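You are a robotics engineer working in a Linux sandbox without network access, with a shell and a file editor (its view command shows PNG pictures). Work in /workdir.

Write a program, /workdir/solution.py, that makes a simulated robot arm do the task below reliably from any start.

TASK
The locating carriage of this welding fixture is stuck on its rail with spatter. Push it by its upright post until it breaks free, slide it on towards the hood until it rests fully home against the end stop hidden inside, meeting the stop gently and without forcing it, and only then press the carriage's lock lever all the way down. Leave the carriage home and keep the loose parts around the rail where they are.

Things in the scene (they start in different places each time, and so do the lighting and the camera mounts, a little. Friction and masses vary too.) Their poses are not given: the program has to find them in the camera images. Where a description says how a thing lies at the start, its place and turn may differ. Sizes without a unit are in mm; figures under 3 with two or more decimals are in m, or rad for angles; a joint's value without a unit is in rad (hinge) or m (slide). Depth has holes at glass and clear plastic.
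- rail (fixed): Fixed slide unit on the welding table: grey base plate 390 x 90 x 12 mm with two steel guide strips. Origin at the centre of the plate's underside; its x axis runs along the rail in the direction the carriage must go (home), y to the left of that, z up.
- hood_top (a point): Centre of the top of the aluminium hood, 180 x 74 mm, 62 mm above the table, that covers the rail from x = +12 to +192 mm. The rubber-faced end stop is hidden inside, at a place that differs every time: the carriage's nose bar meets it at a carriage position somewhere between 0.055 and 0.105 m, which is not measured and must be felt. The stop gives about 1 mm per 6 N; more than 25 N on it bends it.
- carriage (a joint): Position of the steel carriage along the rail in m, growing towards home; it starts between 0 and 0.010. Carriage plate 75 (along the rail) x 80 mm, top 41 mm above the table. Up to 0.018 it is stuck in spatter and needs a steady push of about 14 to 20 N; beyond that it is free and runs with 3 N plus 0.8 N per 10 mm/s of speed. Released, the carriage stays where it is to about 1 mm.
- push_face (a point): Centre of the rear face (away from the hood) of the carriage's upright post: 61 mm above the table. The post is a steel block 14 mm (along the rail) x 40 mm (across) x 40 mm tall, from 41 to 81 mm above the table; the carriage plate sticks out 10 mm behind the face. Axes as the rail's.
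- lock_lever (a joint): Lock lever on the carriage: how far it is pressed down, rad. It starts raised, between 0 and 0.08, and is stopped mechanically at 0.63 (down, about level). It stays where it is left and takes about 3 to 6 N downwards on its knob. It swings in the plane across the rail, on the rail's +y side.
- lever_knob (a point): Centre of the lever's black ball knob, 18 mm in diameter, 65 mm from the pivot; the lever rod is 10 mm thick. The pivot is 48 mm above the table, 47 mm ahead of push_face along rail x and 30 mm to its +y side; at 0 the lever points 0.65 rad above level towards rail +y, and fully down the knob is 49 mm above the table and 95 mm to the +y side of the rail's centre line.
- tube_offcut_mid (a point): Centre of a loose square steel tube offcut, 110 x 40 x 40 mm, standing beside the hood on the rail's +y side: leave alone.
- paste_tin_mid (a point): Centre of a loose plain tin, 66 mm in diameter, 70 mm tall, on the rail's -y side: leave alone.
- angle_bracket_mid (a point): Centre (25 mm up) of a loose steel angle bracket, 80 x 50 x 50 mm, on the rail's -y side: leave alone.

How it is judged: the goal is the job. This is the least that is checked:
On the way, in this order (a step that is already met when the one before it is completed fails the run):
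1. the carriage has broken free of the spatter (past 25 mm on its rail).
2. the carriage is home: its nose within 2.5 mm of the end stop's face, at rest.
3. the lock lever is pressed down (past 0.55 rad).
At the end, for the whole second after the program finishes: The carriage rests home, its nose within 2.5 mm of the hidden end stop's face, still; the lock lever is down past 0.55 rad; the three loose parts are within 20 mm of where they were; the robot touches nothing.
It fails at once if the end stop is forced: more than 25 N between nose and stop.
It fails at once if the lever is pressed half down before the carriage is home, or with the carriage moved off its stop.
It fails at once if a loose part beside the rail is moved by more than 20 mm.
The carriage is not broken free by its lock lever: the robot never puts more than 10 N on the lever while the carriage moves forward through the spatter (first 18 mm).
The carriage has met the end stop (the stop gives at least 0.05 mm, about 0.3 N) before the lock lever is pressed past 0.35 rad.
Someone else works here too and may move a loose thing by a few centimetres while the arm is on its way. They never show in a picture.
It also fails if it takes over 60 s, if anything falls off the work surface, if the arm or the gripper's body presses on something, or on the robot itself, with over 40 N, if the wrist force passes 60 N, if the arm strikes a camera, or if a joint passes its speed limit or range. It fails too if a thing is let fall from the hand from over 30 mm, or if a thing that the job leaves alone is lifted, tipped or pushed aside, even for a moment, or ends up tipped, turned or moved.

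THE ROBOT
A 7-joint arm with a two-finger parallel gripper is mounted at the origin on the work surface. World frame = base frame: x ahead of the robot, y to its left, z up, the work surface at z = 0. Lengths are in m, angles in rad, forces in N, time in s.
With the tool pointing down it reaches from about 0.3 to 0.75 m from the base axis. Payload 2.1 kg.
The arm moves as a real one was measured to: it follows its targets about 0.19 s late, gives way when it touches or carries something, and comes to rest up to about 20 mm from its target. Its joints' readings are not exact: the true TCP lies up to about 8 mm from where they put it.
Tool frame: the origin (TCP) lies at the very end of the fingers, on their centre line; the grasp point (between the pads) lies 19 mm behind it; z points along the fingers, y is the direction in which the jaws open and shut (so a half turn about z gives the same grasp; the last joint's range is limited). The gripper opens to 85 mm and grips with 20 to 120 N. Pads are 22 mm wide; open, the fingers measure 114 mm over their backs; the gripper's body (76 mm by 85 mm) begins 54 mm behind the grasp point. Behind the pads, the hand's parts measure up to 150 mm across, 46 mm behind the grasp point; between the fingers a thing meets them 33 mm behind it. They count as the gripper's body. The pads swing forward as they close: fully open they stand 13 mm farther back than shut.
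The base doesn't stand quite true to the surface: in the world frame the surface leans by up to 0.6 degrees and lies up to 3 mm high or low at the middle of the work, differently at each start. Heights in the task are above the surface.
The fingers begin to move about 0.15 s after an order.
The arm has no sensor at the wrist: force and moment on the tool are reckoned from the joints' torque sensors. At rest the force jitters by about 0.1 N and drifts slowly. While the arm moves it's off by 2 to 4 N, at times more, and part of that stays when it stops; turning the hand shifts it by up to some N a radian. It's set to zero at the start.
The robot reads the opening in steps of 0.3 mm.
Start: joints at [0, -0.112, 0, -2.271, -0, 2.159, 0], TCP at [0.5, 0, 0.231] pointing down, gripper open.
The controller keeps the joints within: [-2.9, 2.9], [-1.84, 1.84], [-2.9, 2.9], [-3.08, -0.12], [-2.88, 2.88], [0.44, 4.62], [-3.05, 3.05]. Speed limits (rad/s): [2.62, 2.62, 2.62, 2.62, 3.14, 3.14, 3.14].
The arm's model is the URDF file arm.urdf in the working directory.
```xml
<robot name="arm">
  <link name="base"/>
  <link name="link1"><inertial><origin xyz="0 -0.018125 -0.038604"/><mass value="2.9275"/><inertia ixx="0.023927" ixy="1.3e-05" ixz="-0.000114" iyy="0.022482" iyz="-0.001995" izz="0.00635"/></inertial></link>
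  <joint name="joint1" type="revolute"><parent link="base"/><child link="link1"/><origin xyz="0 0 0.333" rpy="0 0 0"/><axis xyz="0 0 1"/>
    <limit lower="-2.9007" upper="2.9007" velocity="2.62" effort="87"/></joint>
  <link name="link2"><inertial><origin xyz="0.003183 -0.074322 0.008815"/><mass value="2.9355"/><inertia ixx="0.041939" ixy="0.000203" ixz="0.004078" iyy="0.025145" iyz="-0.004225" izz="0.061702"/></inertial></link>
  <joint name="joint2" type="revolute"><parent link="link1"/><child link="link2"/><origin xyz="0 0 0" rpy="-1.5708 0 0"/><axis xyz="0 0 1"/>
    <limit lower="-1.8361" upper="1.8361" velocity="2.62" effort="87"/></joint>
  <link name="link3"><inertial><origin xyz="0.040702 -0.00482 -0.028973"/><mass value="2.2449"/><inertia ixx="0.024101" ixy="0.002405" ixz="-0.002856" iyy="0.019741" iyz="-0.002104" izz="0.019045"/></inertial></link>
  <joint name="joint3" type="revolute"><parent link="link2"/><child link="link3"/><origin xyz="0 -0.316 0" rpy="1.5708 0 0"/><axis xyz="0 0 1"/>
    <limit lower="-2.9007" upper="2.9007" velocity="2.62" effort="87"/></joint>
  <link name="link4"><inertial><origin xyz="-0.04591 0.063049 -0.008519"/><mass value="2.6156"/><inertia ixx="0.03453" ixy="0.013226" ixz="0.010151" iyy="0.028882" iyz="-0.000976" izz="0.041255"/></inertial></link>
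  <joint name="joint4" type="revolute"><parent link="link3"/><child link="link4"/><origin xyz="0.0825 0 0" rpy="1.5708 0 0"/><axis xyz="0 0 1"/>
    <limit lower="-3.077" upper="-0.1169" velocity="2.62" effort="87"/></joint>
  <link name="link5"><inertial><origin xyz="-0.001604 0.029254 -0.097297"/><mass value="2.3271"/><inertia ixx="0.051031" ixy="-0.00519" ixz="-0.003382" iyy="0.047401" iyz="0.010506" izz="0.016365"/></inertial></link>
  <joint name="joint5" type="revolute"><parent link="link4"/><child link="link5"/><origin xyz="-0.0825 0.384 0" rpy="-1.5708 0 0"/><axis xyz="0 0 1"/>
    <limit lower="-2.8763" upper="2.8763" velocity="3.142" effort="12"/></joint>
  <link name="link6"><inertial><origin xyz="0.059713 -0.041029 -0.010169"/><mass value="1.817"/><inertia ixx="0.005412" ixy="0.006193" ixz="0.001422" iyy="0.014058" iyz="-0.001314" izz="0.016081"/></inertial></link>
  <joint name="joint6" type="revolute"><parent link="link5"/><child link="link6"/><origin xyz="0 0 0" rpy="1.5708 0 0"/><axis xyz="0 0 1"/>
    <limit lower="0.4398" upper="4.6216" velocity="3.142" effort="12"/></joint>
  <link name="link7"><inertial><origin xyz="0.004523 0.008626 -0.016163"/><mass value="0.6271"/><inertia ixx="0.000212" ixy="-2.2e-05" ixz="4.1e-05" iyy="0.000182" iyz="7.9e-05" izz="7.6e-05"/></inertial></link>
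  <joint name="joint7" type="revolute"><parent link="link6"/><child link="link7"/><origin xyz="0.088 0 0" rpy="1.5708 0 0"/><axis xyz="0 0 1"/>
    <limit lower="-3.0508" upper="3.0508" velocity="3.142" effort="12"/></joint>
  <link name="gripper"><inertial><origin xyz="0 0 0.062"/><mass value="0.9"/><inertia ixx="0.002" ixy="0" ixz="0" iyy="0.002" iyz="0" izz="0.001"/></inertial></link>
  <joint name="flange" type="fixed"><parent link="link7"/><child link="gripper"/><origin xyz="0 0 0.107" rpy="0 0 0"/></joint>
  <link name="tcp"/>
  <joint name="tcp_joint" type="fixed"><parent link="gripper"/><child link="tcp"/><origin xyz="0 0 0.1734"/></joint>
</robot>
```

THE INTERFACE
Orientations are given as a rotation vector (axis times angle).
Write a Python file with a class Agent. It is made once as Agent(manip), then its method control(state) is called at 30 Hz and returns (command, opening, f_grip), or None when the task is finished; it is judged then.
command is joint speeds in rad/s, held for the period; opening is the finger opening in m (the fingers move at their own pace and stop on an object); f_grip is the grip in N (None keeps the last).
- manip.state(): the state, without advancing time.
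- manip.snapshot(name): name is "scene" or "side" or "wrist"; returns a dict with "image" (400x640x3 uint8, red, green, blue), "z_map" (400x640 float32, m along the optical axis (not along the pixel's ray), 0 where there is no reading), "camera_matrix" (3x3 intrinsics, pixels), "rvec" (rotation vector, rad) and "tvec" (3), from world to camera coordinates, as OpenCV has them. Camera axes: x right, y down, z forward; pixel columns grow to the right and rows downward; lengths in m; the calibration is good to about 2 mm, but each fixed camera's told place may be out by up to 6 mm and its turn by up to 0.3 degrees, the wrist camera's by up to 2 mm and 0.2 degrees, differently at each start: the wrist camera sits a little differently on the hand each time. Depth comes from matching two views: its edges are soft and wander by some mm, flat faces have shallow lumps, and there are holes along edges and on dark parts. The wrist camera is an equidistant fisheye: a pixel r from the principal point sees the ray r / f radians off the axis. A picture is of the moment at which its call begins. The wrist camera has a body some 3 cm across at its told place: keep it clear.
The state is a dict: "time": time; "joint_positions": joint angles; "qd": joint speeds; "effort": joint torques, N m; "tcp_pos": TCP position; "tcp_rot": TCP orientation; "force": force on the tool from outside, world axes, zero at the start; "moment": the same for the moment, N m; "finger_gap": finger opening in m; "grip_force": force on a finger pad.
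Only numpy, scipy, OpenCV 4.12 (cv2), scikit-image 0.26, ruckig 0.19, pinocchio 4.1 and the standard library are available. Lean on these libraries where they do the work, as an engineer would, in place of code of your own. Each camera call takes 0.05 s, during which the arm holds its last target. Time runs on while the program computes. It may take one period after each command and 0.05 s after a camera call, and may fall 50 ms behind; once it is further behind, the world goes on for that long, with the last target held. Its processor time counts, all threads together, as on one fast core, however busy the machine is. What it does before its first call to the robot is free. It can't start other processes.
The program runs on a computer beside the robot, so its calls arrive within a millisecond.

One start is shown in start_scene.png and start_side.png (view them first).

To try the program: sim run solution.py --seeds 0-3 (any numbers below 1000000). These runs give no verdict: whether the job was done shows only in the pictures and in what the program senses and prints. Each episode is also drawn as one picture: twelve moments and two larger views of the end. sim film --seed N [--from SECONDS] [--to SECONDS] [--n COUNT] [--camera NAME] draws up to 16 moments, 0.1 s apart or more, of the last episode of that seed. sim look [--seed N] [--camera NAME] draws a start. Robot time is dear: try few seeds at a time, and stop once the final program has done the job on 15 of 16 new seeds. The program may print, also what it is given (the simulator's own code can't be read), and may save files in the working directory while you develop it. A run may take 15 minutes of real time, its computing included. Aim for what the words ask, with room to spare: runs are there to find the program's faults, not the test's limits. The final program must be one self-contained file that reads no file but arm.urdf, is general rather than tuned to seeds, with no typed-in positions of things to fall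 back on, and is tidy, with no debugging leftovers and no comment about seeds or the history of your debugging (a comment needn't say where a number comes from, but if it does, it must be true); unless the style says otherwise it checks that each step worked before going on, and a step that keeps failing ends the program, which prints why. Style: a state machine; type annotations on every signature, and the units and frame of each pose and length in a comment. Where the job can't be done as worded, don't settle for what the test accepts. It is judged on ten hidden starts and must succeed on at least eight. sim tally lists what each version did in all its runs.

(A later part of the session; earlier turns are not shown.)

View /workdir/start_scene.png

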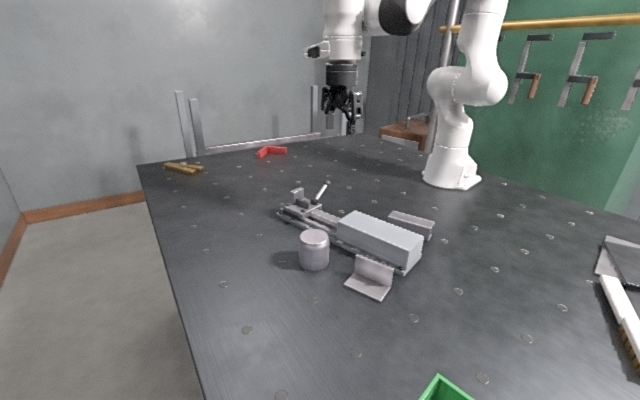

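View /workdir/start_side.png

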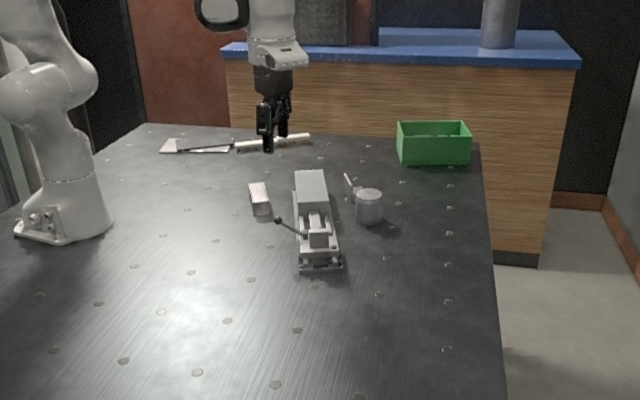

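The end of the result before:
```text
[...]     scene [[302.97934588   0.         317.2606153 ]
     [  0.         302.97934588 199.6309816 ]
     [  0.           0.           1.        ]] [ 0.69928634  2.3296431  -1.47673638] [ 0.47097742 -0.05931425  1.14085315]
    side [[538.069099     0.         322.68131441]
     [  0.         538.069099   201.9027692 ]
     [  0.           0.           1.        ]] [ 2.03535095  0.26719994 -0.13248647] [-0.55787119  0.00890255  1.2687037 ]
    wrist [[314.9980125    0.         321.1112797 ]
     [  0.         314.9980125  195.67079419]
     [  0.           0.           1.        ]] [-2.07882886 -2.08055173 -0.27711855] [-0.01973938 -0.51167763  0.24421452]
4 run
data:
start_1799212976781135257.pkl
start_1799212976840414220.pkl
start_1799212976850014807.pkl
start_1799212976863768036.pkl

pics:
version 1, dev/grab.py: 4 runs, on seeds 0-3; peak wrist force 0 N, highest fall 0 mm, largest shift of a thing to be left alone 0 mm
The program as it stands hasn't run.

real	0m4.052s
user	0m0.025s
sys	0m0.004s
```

```bash
cd /workdir; cat > dev/view.py <<'E'
import numpy as np, pickle, glob, cv2
from scipy.spatial.transform import Rotation as Rot
def cloud(s, fish):
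    K=s['camera_matrix']; z=s['z_map']; v,u=np.mgrid[:400,:640]
    x=(u-K[0,2])/K[0,0]; y=(v-K[1,2])/K[1,1]
    if fish:
        r=np.hypot(x,y); k=np.tan(np.minimum(r,1.5))/np.maximum(r,1e-9); x=x*k;y=y*k
    P=np.stack([x*z,y*z,z],-1); R=Rot.from_rotvec(np.ravel(s['rvec'])).as_matrix()
    return (P-np.ravel(s['tvec']))@R, z>0
def hm(P,ok,lo=-0.01,hi=0.1):
    im=cv2.applyColorMap((np.clip((P[...,2]-lo)/(hi-lo),0,1)*255).astype(np.uint8),cv2.COLORMAP_TURBO); im[~ok]=0; return im
if __name__=='__main__':
    rows=[]
    for f in sorted(glob.glob('data/start*')):
        d=pickle.load(open(f,'rb')); 
        r=[]
        for n in ('wrist',):
            P,ok=cloud(d[n],n=='wrist'); r+= [d[n]['image'][...,::-1],hm(P,ok)]
        P,ok=cloud(d['side'],False); r+=[hm(P,ok)]
        rows.append(np.hstack(r))
        for n in ('scene','side','wrist'):
            R=Rot.from_rotvec(np.ravel(d[n]['rvec'])).as_matrix(); print(n,-R.T@d[n]['tvec'],R[2])
    cv2.imwrite('pics/v.png',np.vstack(rows))
E
python3 dev/view.py
```

View /workdir/pics/v.png

```text
scene [0.95296605 0.62933275 0.44168232] [-0.48913846 -0.74667542 -0.45079862]
side [ 0.79280713 -0.95797924  0.61187688] [-0.1958466   0.87447781 -0.44377097]
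wrist [0.42977017 0.02021    0.36977338] [ 2.62101163e-01 -1.54896154e-04 -9.65040391e-01]
scene [0.96638793 0.63090744 0.44151329] [-0.48839362 -0.75957707 -0.42955133]
side [ 0.80381462 -0.95329189  0.60500019] [-0.2083404   0.86245666 -0.46126217]
wrist [0.42976372 0.02021166 0.36978237] [ 2.62104865e-01 -1.54905073e-04 -9.65039385e-01]
scene [0.98129856 0.60365478 0.44871289] [-0.52406117 -0.71321361 -0.46549568]
side [ 0.79252068 -0.96547753  0.61208963] [-0.19523897  0.86589818 -0.46054543]
wrist [0.42977375 0.02021218 0.36977622] [ 2.62099255e-01 -1.55031002e-04 -9.65040909e-01]
scene [0.96902708 0.62713381 0.43962862] [-0.47806034 -0.74253721 -0.46914476]
side [ 0.81394307 -0.96428609  0.60924442] [-0.22499352  0.86497058 -0.44855747]
wrist [0.42978059 0.02021124 0.36976909] [ 2.62090787e-01 -1.54874951e-04 -9.65043209e-01]
```

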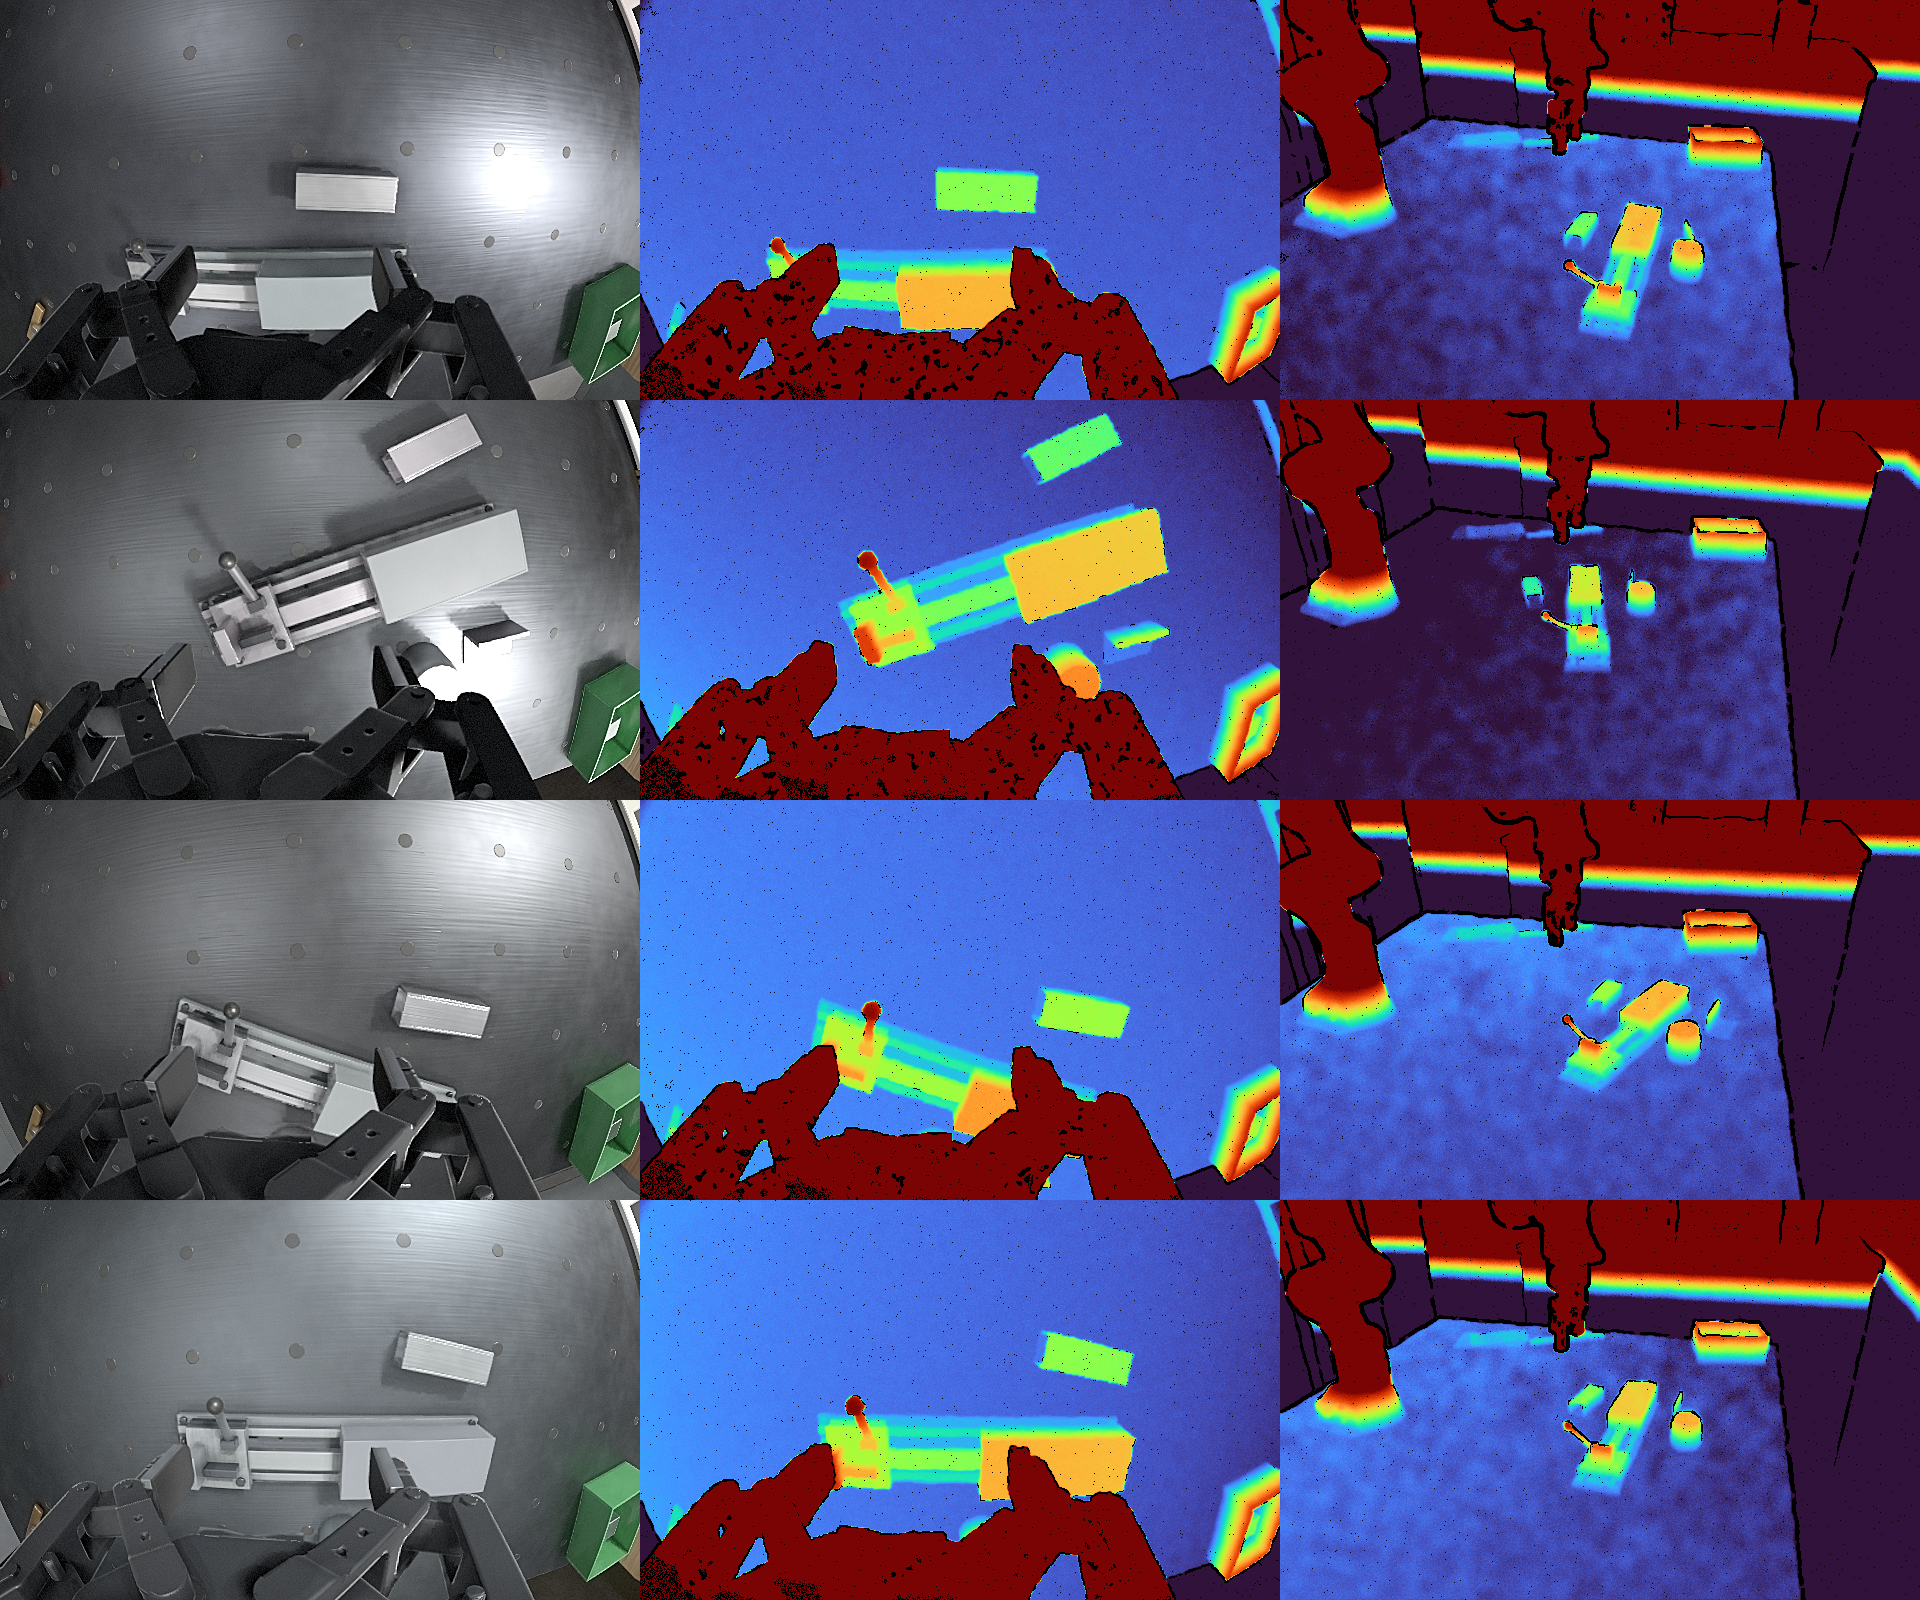

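```bash
cd /workdir; cat > dev/geo.py <<'E'
import sys; sys.path.insert(0,'dev')
from view import *
fs=sorted(glob.glob('data/start*'))
rows=[]
for f in fs:
    d=pickle.load(open(f,'rb')); r=[]
    for n in ('scene','side','wrist'):
        P,ok=cloud(d[n],n=='wrist'); P=P[ok]
        P=P[(P[:,0]>.25)&(P[:,0]<.8)&(abs(P[:,1])<.35)&(P[:,2]<.15)]
        m=abs(P[:,2])<.02
        for t in (.01,.005,.004):
            A=np.c_[P[:,:2],np.ones(len(P))]; c=np.linalg.lstsq(A[m],P[m,2],rcond=None)[0]; h=P[:,2]-A@c; m=abs(h)<t
        print(n,c,h[m].std())
        H=np.full((275,350),-1.); o=np.argsort(h)
        H[((P[o,0]-.25)/.002).astype(int),((P[o,1]+.35)/.002).astype(int)]=h[o]
        im=cv2.applyColorMap((np.clip((H+.01)/.11,0,1)*255).astype(np.uint8),cv2.COLORMAP_TURBO); im[H<-.5]=0
        r.append(cv2.resize(im,None,fx=1.6,fy=1.6,interpolation=0))
    rows.append(np.hstack(r))
cv2.imwrite('pics/v.png',np.vstack(rows))
d=pickle.load(open(fs[1],'rb'))
cv2.imwrite('pics/w.png',cv2.resize(d['wrist']['image'][100:330,100:420,::-1],None,fx=4,fy=4,interpolation=cv2.INTER_CUBIC))
E
python3 dev/geo.py
```

View /workdir/pics/v.png

View /workdir/pics/w.png

```text
scene [ 0.00010996  0.00938427 -0.00286619] 0.0011427476041344436
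side [ 0.00595333  0.00909399 -0.00495753] 0.001552661940603918
wrist [ 0.00750069 -0.00329436 -0.00209314] 0.0008226044411185995
scene [ 0.01000972  0.00114063 -0.00915493] 0.001170895889065125
side [ 0.00956476 -0.00018966 -0.01299956] 0.0015530912847662938
wrist [ 0.01687465 -0.00993056 -0.00710609] 0.0008450810717327476
scene [-0.00265308  0.00906333  0.00588439] 0.0011711975591536222
side [-0.0045519   0.0097549   0.00485213] 0.001556847837286687
wrist [ 0.00639644 -0.00902639  0.00280241] 0.0008224896166789516
scene [-0.00626562  0.00119116 -0.00110091] 0.0012139012956484346
side [-0.0108447   0.00027281  0.00520085] 0.0015824320725248387
wrist [-0.00128616 -0.01334169  0.00492194] 0.0008330410818174518
```

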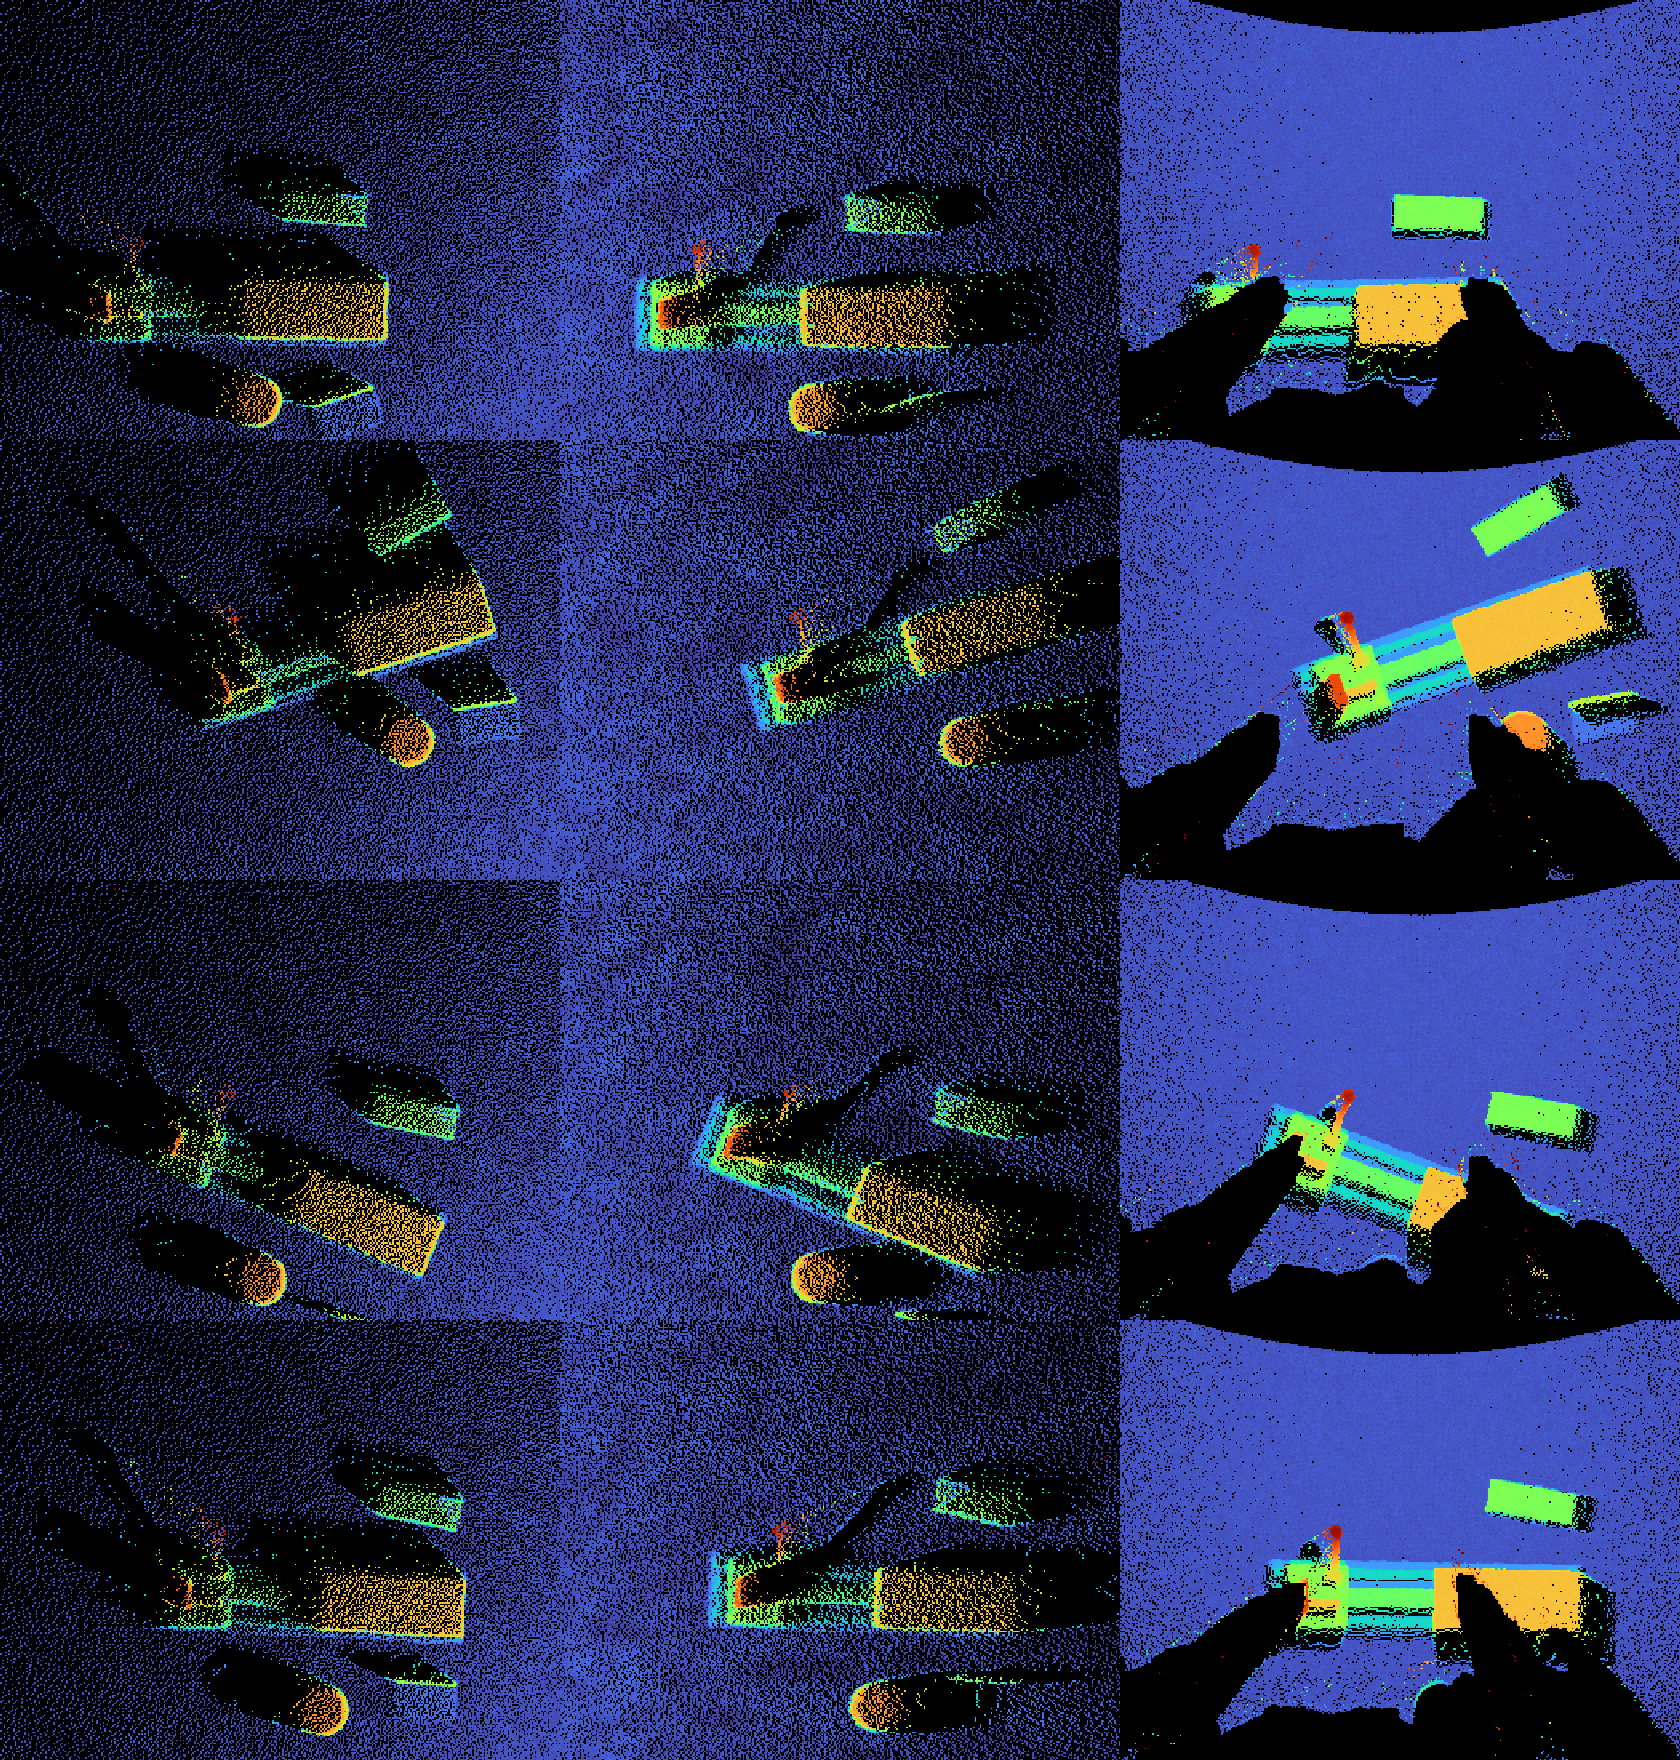

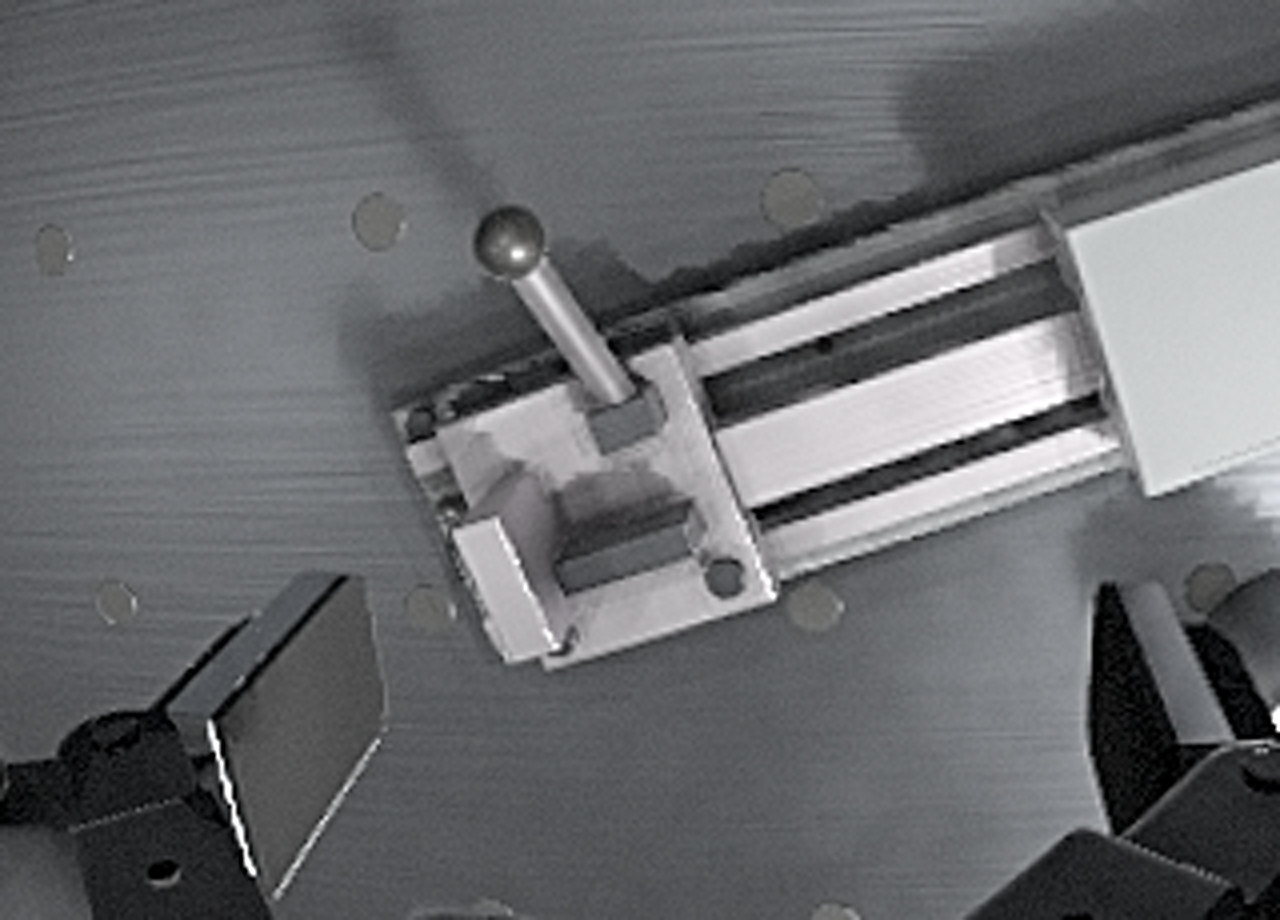

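```bash
cd /workdir; cat > solution.py <<'E'
"""Free a stuck welding-fixture carriage, slide it home and press its lock lever.

Units are m, rad, s and N throughout. Frames:
  world  the robot's base frame, as the joint readings give it;
  table  the world frame laid onto the table's surface as one picture shows it;
  rail   origin under the base plate's centre, x towards home, y to the lever, z up;
  tool   origin at the fingertips (TCP), z along the fingers, y along the jaws' travel.
A pose named a_T_b maps coordinates in frame b to frame a.
"""
from __future__ import annotations

from collections import deque
from collections.abc import Callable, Generator
from dataclasses import dataclass
from enum import Enum, auto
from typing import Any

import cv2
import numpy as np
import pinocchio as pin
from scipy.optimize import least_squares

Array = np.ndarray
Motion = Generator[None, None, None]  # yields once per control period

DT = 1 / 30  # s, control period
X, Y, Z = np.eye(3)

# The fixture: m and rad, rail frame.
HOOD_CENTRE_X = 0.102
HOOD_SIZE = (0.180, 0.074)  # long side, short side
HOOD_TOP = 0.062
RAIL_HALF_LENGTH = 0.195
POST_SIZE = (0.040, 0.014)  # across the rail, along it
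POST_TOP = 0.081
START_RANGE = (0.0, 0.010)  # carriage positions at the start
STOP_RANGE = (0.055, 0.105)  # carriage positions at which the end stop may be met
PIVOT_FROM_FACE = np.array([0.047, 0.030, 0.0])  # the lever's pivot from the push face, in plan
PIVOT_HEIGHT = 0.048
LEVER_LENGTH = 0.065
LEVER_RAISED = 0.65  # elevation of the lever at angle 0
LEVER_DOWN = 0.63  # lever angle at its mechanical stop
KNOB_RADIUS = 0.009

# The hand: m, tool frame.
PAD_HALF_WIDTH = 0.011
GRIP_FORCE = 60.0  # N, holds the fingers shut

# The plan: m, m/s and N; heights are above the table.
SURVEY_HEIGHT = 0.22  # TCP height for the view of the whole fixture
TRAVEL_HEIGHT = 0.135  # TCP height that clears the fixture and the loose parts
PUSH_HEIGHT = 0.057  # TCP height on the post
STANDOFF = 0.015  # gap kept before a contact
FREE_TRAVEL = 0.028  # travel after which the carriage is surely out of the spatter
BREAK_SPEED = 0.012
SLIDE_SPEED = 0.010
PRESS_SPEED = 0.015
TOUCH_FORCE = 5.0
BREAK_FORCE_LIMIT = 34.0
SEAT_FORCE = 7.0  # rise over the running force that marks the end stop
SLIDE_FORCE_LIMIT = 18.0
PRESS_FORCE = 12.0  # marks the lever's mechanical stop
GUARD_FORCE = 20.0  # on a move that should touch nothing
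MAX_ATTEMPTS = 3
TIME_LIMIT = 56.0  # s


class StepFailed(Exception):
    """A step's own check did not pass; the message says why."""


# ---------------------------------------------------------------- perception

@dataclass
class View:
    """The depth points of one picture that lie on or just above the table."""

    points: Array  # (n, 3), m, table frame
    world_T_table: pin.SE3

    def in_frame(self, world_T_frame: pin.SE3) -> Array:
        """The points (m) in another frame."""
        frame_T_table = world_T_frame.actInv(self.world_T_table)
        return self.points @ frame_T_table.rotation.T + frame_T_table.translation


@dataclass
class Rectangle:
    """A level face, in the frame of the points it was found in."""

    centre: Array  # (3,), m
    yaw: float  # rad, direction of the long side


def depth_points(shot: dict[str, Any], fisheye: bool) -> Array:
    """A snapshot's depth readings as (n, 3) points, m, world frame, without depth jumps."""
    depth, intrinsics = shot["z_map"], shot["camera_matrix"]
    patch = np.ones((3, 3), np.uint8)
    nearest = cv2.erode(np.where(depth > 0, depth, np.float32(np.inf)), patch)
    rows, cols = np.nonzero((depth > 0) & (cv2.dilate(depth, patch) - nearest < 0.04 * depth))
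    rays = (np.column_stack([cols, rows]) - intrinsics[:2, 2]) / np.diag(intrinsics)[:2]
    if fisheye:
        off_axis = np.maximum(np.linalg.norm(rays, axis=1, keepdims=True), 1e-9)  # rad
        rays *= np.tan(off_axis) / off_axis
    in_camera = np.column_stack([rays, np.ones(len(rays))]) * depth[rows, cols, None]
    return (in_camera - np.ravel(shot["tvec"])) @ pin.exp3(np.ravel(shot["rvec"]))


def make_view(shot: dict[str, Any], fisheye: bool) -> View:
    """Fit the table's plane in a snapshot and keep what stands on it within the arm's reach."""
    points = depth_points(shot, fisheye)
    points = points[(np.hypot(points[:, 0], points[:, 1]) < 0.95) & (np.abs(points[:, 2] - 0.04) < 0.08)]
    sample = points[::7]
    design = np.column_stack([sample[:, :2], np.ones(len(sample))])
    plane = np.zeros(3)  # z = plane . (x, y, 1)
    for band in (0.02, 0.008, 0.004, 0.003):
        on_table = np.abs(sample[:, 2] - design @ plane) < band
        if on_table.sum() < 500:
            raise StepFailed("the table is not in the picture")
        plane = np.linalg.lstsq(design[on_table], sample[on_table, 2], rcond=None)[0]
    tilt = pin.Quaternion.FromTwoVectors(Z, np.array([-plane[0], -plane[1], 1.0])).matrix()
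    return View((points - plane[2] * Z) @ tilt, pin.SE3(tilt, plane[2] * Z))


def find_top(points: Array, height: float, size: tuple[float, float], cell: float, name: str) -> Rectangle:
    """Find the level face of the given height and (long, short) size; all in m, the points' frame.

    The points are drawn on a plan of squares `cell` wide, which sets the tolerances too.
    """
    level = points[np.abs(points[:, 2] - height) < 0.003 + cell / 2]
    if len(level) == 0:
        raise StepFailed(f"the {name} is not in the picture")
    corner = level[:, :2].min(axis=0) - 4 * cell
    index = np.rint((level[:, :2] - corner) / cell).astype(int)
    plan = np.zeros(index.max(axis=0)[::-1] + 5, np.uint8)
    plan[index[:, 1], index[:, 0]] = 1
    plan = cv2.morphologyEx(plan, cv2.MORPH_CLOSE, np.ones((3, 3), np.uint8))
    plan = cv2.morphologyEx(plan, cv2.MORPH_OPEN, cv2.getStructuringElement(cv2.MORPH_ELLIPSE, (5, 5)))
    best, best_misfit = None, 1.0
    for outline in cv2.findContours(plan, cv2.RETR_EXTERNAL, cv2.CHAIN_APPROX_NONE)[0]:
        middle, sides, degrees = cv2.minAreaRect(outline)
        misfit = np.max(np.abs(np.sort(sides)[::-1] * cell - size) / (4 * cell + 0.08 * np.array(size)))
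        if misfit < best_misfit:
            centre = corner + np.array(middle) * cell
            inner = np.linalg.norm(level[:, :2] - centre, axis=1) < size[1] / 2
            if inner.any():
                yaw = np.radians(degrees + (90 if sides[0] < sides[1] else 0))
                best, best_misfit = Rectangle(np.append(centre, np.median(level[inner, 2])), yaw), misfit
    if best is None:
        raise StepFailed(f"no face of the {name}'s size is in the picture")
    return best


def frame_behind_hood(hood_centre: Array, yaw: float) -> pin.SE3:
    """table_T_rail from the hood's centre (m) and the rail's heading (rad), both in the table frame."""
    turn = pin.exp3(yaw * Z)
    return pin.SE3(turn, hood_centre * (X + Y) - HOOD_CENTRE_X * turn[:, 0])


def find_rail(points: Array, cell: float) -> pin.SE3:
    """table_T_rail from points (m, table frame): the rail sticks out of one end of the hood."""
    hood = find_top(points, HOOD_TOP, HOOD_SIZE, cell, "hood")
    raised = points[(points[:, 2] > 0.015) & (points[:, 2] < POST_TOP)]
    frames = [frame_behind_hood(hood.centre, hood.yaw + turn) for turn in (0.0, np.pi)]
    support = []
    for frame in frames:
        x, y, _ = ((raised - frame.translation) @ frame.rotation).T
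        support.append(np.count_nonzero((x > -RAIL_HALF_LENGTH) & (x < -0.02) & (np.abs(y) < 0.03)))
    if max(support) < 100 + 3 * min(support):
        raise StepFailed("cannot tell at which end of the hood the carriage is")
    return frames[int(np.argmax(support))]


def find_post(view: View, world_T_rail: pin.SE3, cell: float) -> Array:
    """Centre of the post's top, m, rail frame."""
    points = view.in_frame(world_T_rail)
    x, y, _ = points.T
    on_rail = (x > -RAIL_HALF_LENGTH - 0.02) & (x < 0) & (np.abs(y) < 0.04)
    return find_top(points[on_rail], POST_TOP, POST_SIZE, cell, "post").centre


def knob_from_pivot(angle: float) -> Array:
    """The knob's centre relative to the pivot, m, rail axes, at a lever angle in rad."""
    elevation = LEVER_RAISED - angle
    return LEVER_LENGTH * (np.cos(elevation) * Y + np.sin(elevation) * Z)


def find_knob(view: View, world_T_rail: pin.SE3, pivot: Array) -> Array:
    """Centre of the lever's knob by a sphere fit, m, rail frame, given the pivot in that frame."""
    points = view.in_frame(world_T_rail) - pivot
    reach = np.hypot(points[:, 1], points[:, 2])
    ball = points[(np.abs(points[:, 0]) < 1.5 * KNOB_RADIUS) & (points[:, 1] > 0) & (points[:, 2] > 0)
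                  & (reach > LEVER_LENGTH - 0.6 * KNOB_RADIUS) & (reach < LEVER_LENGTH + 1.5 * KNOB_RADIUS)]
    if len(ball) < 40:
        raise StepFailed("the lever's knob is not in the picture")
    ball = ball[ball[:, 2] > np.percentile(ball[:, 2], 90) - 0.7 * KNOB_RADIUS]
    fit = least_squares(lambda centre: np.linalg.norm(ball - centre, axis=1) - KNOB_RADIUS,
                        np.median(ball, axis=0) - 0.8 * KNOB_RADIUS * Z, loss="soft_l1", f_scale=0.0005)
    if abs(fit.x[0]) > 0.006 or abs(np.hypot(fit.x[1], fit.x[2]) - LEVER_LENGTH) > 0.006:
        raise StepFailed("the ball seen is not where the lever's knob can be")
    return pivot + fit.x


def lever_angle(knob: Array, pivot: Array) -> float:
    """How far the lever is pressed, rad, from the heights of knob and pivot (m, rail frame)."""
    return LEVER_RAISED - float(np.arcsin(np.clip((knob[2] - pivot[2]) / LEVER_LENGTH, -1, 1)))


# -------------------------------------------------------------------- motion

class Arm:
    """Cartesian servo for a compliant, lagging arm.

    Callers move `goal`. The joint targets follow `goal` plus a trim, which integrates
    the error that sag and joint friction leave between the delayed goal and the TCP.
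    """

    LAG_PERIODS = 6  # the arm follows its targets about this many periods late
    TRIM_GAIN = 2.0  # 1/s
    TRIM_LIMITS = np.array([0.035] * 3 + [0.20] * 3)  # m and rad
    JOINT_SPEED = 1.5  # rad/s
    JOINT_MARGIN = 0.08  # rad

    def __init__(self) -> None:
        self.model = pin.buildModelFromUrdf("arm.urdf")
        self.data = self.model.createData()
        self.tcp_frame = self.model.getFrameId("tcp")
        self.pose = pin.SE3.Identity()  # world_T_tool, measured
        self.goal = pin.SE3.Identity()  # world_T_tool, wanted
        self.past_goals: deque[pin.SE3] = deque(maxlen=self.LAG_PERIODS)
        self.trim = np.zeros(6)  # m and rad, world axes
        self.soft_axis = np.zeros(3)  # unit vector, world axes, along which the trim rests; or zero
        self.targets = np.zeros(7)  # rad, the sum of the commands so far
        self.posture = np.zeros(7)  # rad, what the spare joint is drawn towards
        self.forces: deque[Array] = deque(maxlen=3)  # N, world axes
        self.positions: deque[Array] = deque(maxlen=10)  # m, world frame

    @property
    def force(self) -> Array:
        """Smoothed force on the tool, N, world axes."""
        return np.mean(self.forces, axis=0)

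    @property
    def velocity(self) -> Array:
        """The TCP's mean velocity over the last few periods, m/s, world axes."""
        return (self.positions[-1] - self.positions[0]) / (max(len(self.positions) - 1, 1) * DT)

    def sense(self, state: dict[str, Any]) -> None:
        """Take in one period's readings."""
        self.pose = pin.SE3(pin.exp3(np.array(state["tcp_rot"])), np.array(state["tcp_pos"]))
        if not self.positions:
            self.targets = np.array(state["joint_positions"])
            self.posture = self.targets.copy()
            self.goal = self.pose.copy()
        self.forces.append(np.array(state["force"]))
        self.positions.append(self.pose.translation.copy())

    def command(self) -> Array:
        """Joint speeds, rad/s, that carry the joint targets to the trimmed goal."""
        self.past_goals.append(self.goal.copy())
        error = self.difference(self.past_goals[0], self.pose)
        error[:3] -= self.soft_axis * (self.soft_axis @ error[:3])
        self.trim = np.clip(self.trim + self.TRIM_GAIN * DT * error, -self.TRIM_LIMITS, self.TRIM_LIMITS)
        trimmed = pin.SE3(pin.exp3(self.trim[3:]) @ self.goal.rotation, self.goal.translation + self.trim[:3])

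        jacobian = pin.computeFrameJacobian(self.model, self.data, self.targets, self.tcp_frame,
                                            pin.LOCAL_WORLD_ALIGNED)
        pin.framesForwardKinematics(self.model, self.data, self.targets)
        wanted = self.difference(trimmed, self.data.oMf[self.tcp_frame])
        inverse = jacobian.T @ np.linalg.inv(jacobian @ jacobian.T + 1e-4 * np.eye(6))
        drift = np.zeros(7)
        drift[2] = DT * (self.posture[2] - self.targets[2])
        step = drift + inverse @ (wanted - jacobian @ drift)
        step /= max(1.0, np.abs(step).max() / (self.JOINT_SPEED * DT))
        previous = self.targets
        self.targets = np.clip(previous + step, self.model.lowerPositionLimit + self.JOINT_MARGIN,
                               self.model.upperPositionLimit - self.JOINT_MARGIN)
        return (self.targets - previous) / DT

    @staticmethod
    def difference(to: pin.SE3, start: pin.SE3) -> Array:
        """Shift (m) and turn (rad) from one pose to another, in their common frame's axes."""
        return np.concatenate([to.translation - start.translation, pin.log3(to.rotation @ start.rotation.T)])

    def shift_goal(self, offset: Array) -> None:
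        """Shift the goal by an offset in m, world axes."""
        self.goal = pin.SE3(self.goal.rotation, self.goal.translation + offset)

    def hold(self, seconds: float) -> Motion:
        """Keep the goal where it is."""
        for _ in range(round(seconds / DT)):
            yield

    def move(self, world_T_tool: pin.SE3, speed: float = 0.15) -> Motion:
        """Move straight to a pose through free space, at a mean speed of at most `speed` m/s."""
        start, force_before = self.goal.copy(), self.force
        way = self.difference(world_T_tool, start)
        seconds = max(np.linalg.norm(way[:3]) / speed, np.linalg.norm(way[3:]) / 0.75, 0.5)
        for phase in np.linspace(0, 1, round(seconds / DT) + 1)[1:]:
            part = way * (1 - np.cos(np.pi * phase)) / 2
            self.goal = pin.SE3(pin.exp3(part[3:]) @ start.rotation, start.translation + part[:3])
            yield
            if np.linalg.norm(self.force - force_before) > GUARD_FORCE:
                self.goal = self.pose.copy()
                raise StepFailed("the hand met something on its way")

    def settle(self, tolerance: float) -> Motion:
        """Wait until the TCP rests within `tolerance` m of the goal."""
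        for _ in range(round(3.0 / DT)):
            yield
            miss = np.linalg.norm(self.goal.translation - self.pose.translation)
            if miss < tolerance and np.linalg.norm(self.velocity) < 0.004:
                return
        if miss > 2 * tolerance:
            raise StepFailed(f"the hand stays {miss * 1000:.0f} mm from its goal")

    def unload(self) -> None:
        """End a soft contact: the goal jumps to the TCP along the soft axis, the joint targets stay."""
        lead = self.soft_axis * (self.soft_axis @ (self.goal.translation - self.pose.translation))
        self.shift_goal(-lead)
        self.trim[:3] += lead
        self.past_goals.clear()
        self.soft_axis = np.zeros(3)
E
cat > dev/probe_tail.py <<'E'

import pickle, time
class Agent:
    def __init__(s, manip):
        s.m=manip; s.arm=Arm(); s.g=s.run(); s.log=[]; s.shots={}; s.tag=''
    def snap(s,k,n='wrist'):
        sh=s.m.snapshot(n); s.shots[k]=(sh,s.arm.pose.homogeneous); return make_view(sh,n=='wrist')
    def P(s,p,yaw):
        return s.rail*pin.SE3(pin.exp3(yaw*Z)@pin.exp3(np.pi*X),np.array(p))
    def run(s):
        a=s.arm
        v=[s.snap(n,n) for n in('scene','side')]
        s.rail=find_rail(np.vstack([x.points for x in v]),0.004); print(s.rail)
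        s.tag='survey'
        yield from a.move(s.P([0,-.06,SURVEY_HEIGHT],-np.pi/2)); yield from a.settle(.01)
        v=s.snap('survey'); s.rail=v.world_T_table*find_rail(v.points,.002); print(s.rail)
        post=find_post(v,s.rail,.0015); print(post)
        s.tag='look'
        yield from a.move(s.P([post[0]-.045,0,TRAVEL_HEIGHT],np.pi)); yield from a.settle(.005)
        v=s.snap('post'); post=find_post(v,s.rail,.001); print(post)
        face=post[0]-.007
        piv=np.array([face,post[1],post[2]-POST_TOP+PIVOT_HEIGHT])+PIVOT_FROM_FACE
        try: k=find_knob(v,s.rail,piv); print(k-piv,lever_angle(k,piv))
        except StepFailed as e: print(e)
        s.tag='down'
        p=np.array([face-.011-STANDOFF,post[1],post[2]-POST_TOP+PUSH_HEIGHT])
        yield from a.move(s.P([p[0],p[1],.1],np.pi));
        yield from a.move(s.P(p,np.pi),.05); yield from a.settle(.002)
        s.snap('ready')
        ax=s.rail.rotation[:,0]; a.soft_axis=ax; f0=a.force; s.tag='push'; s.face=face
        while True:
            tr=s.rail.actInv(a.pose.translation)[0]+.011-face; f=-(a.force-f0)@ax
            if (tr>.04 and f>14) or f>32 or tr>.12: break
            a.shift_goal(ax*.012*DT); yield
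        s.tag='hold'
        yield from a.hold(1); s.snap('home')
        s.tag='back'; 
        for i in range(60):
            a.shift_goal(-ax*.02*DT); yield
        a.unload()
        yield from a.hold(.5)
        p=s.rail.actInv(a.pose.translation)
        s.tag='up'
        yield from a.move(s.P([p[0],p[1],TRAVEL_HEIGHT],np.pi))
        yield from a.move(s.P([face+tr+.047-.05,.06,TRAVEL_HEIGHT],np.pi)); yield from a.settle(.005)
        v=s.snap('knob'); post=find_post(v,s.rail,.001); print(post, post[0]-.007-face,tr)
        piv=np.array([post[0]-.007,post[1],post[2]-POST_TOP+PIVOT_HEIGHT])+PIVOT_FROM_FACE
        k=find_knob(v,s.rail,piv); print(k-piv,lever_angle(k,piv))
    def control(s,st):
        s.arm.sense(st)
        try: next(s.g)
        except (StopIteration,StepFailed) as e:
            print('end',repr(e))
            pickle.dump(dict(log=s.log,shots=s.shots,rail=s.rail.homogeneous),open(f'/workdir/data/probe_{time.time_ns()}.pkl','wb')); return None
        c=s.arm.command()
        s.log.append(dict(st,tag=s.tag,goal=s.arm.goal.homogeneous,trim=s.arm.trim.copy(),tq=s.arm.targets.copy()))
        return c,0.0,GRIP_FORCE
E
cat solution.py dev/probe_tail.py > dev/probe.py
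cat > dev/t.py <<'E'
import sys,glob,pickle,time; sys.path.insert(0,'.')
from solution import *
for f in sorted(glob.glob('data/start*')):
    d=pickle.load(open(f,'rb')); t=time.time()
    v=[make_view(d[n],False) for n in('scene','side')]
    r=find_rail(np.vstack([x.points for x in v]),.004); print(r.translation,np.degrees(pin.log3(r.rotation)[2]),time.time()-t)
E
python3 dev/t.py && sim run dev/probe.py --seeds 0-1
```

```text
[ 0.64138803 -0.06140655  0.        ] 90.0 0.06415438652038574
[0.51314494 0.07376594 0.        ] 107.52556800842285 0.05028891563415527
[0.63195611 0.01197995 0.        ] 66.80140686035156 0.04694962501525879
[0.59910104 0.03483898 0.        ] 87.61405944824219 0.0451204776763916
seed 0: ran (31.28 s)
  peaks (forces smoothed over 0.04 s; joint_speed as a share of its limit): {'wrist_N': 16.24, 'joint_speed': 0.43}
  printed:
      R =
     0.393919 -0.919145         0
     0.919145  0.393919         0
            0         0         1
      p =  0.631956 0.0119799         0
    
      R =
       0.359007   -0.933317  -0.0057472
       0.933285    0.358917   0.0125085
    -0.00961159  -0.0098544    0.999905
      p =   0.639701 0.00378089 0.00675022
    
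    [-0.15405721 -0.00246751  0.08057981]
    [-0.15442433  0.00624151  0.07826841]
    [-0.00146395  0.05469025  0.03588867] 0.06507917332538948
    [-0.05949541  0.00291939  0.07988565] 0.09492892222744895 0.09645526500177411
    [-0.00162711  0.05375458  0.03615695] 0.06012055343337752
    end StopIteration()
seed 1: ran (29.03 s, 0.05 s of it while the program computed)
  peaks (forces smoothed over 0.04 s; joint_speed as a share of its limit): {'wrist_N': 14.8, 'joint_speed': 0.4}
  printed:
      R =
    0.0416305 -0.999133         0
     0.999133 0.0416305         0
            0         0         1
      p = 0.599101 0.034839        0
    
      R =
       0.0181792    -0.999835 -4.87453e-05
        0.999702     0.018176     0.016298
      -0.0162945 -0.000345016     0.999867
      p =   0.599982  0.0240675 0.00409167
    
    [-0.1535625  -0.00060425  0.08053773]
    [-0.15201767  0.00943804  0.07794678]
    [-0.00112606  0.051878    0.03962892] -0.005651453688769625
    [-0.08268425  0.00547363  0.07899689] 0.06933341756455494 0.07026928123308834
    [-0.00081377  0.05156554  0.03972195] -0.007458325346522132
    end StopIteration()
seed 0 drawn, picture: /workdir/pics/film_6_0.png
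seed 1 drawn, picture: /workdir/pics/film_6_1.png
2 run
```

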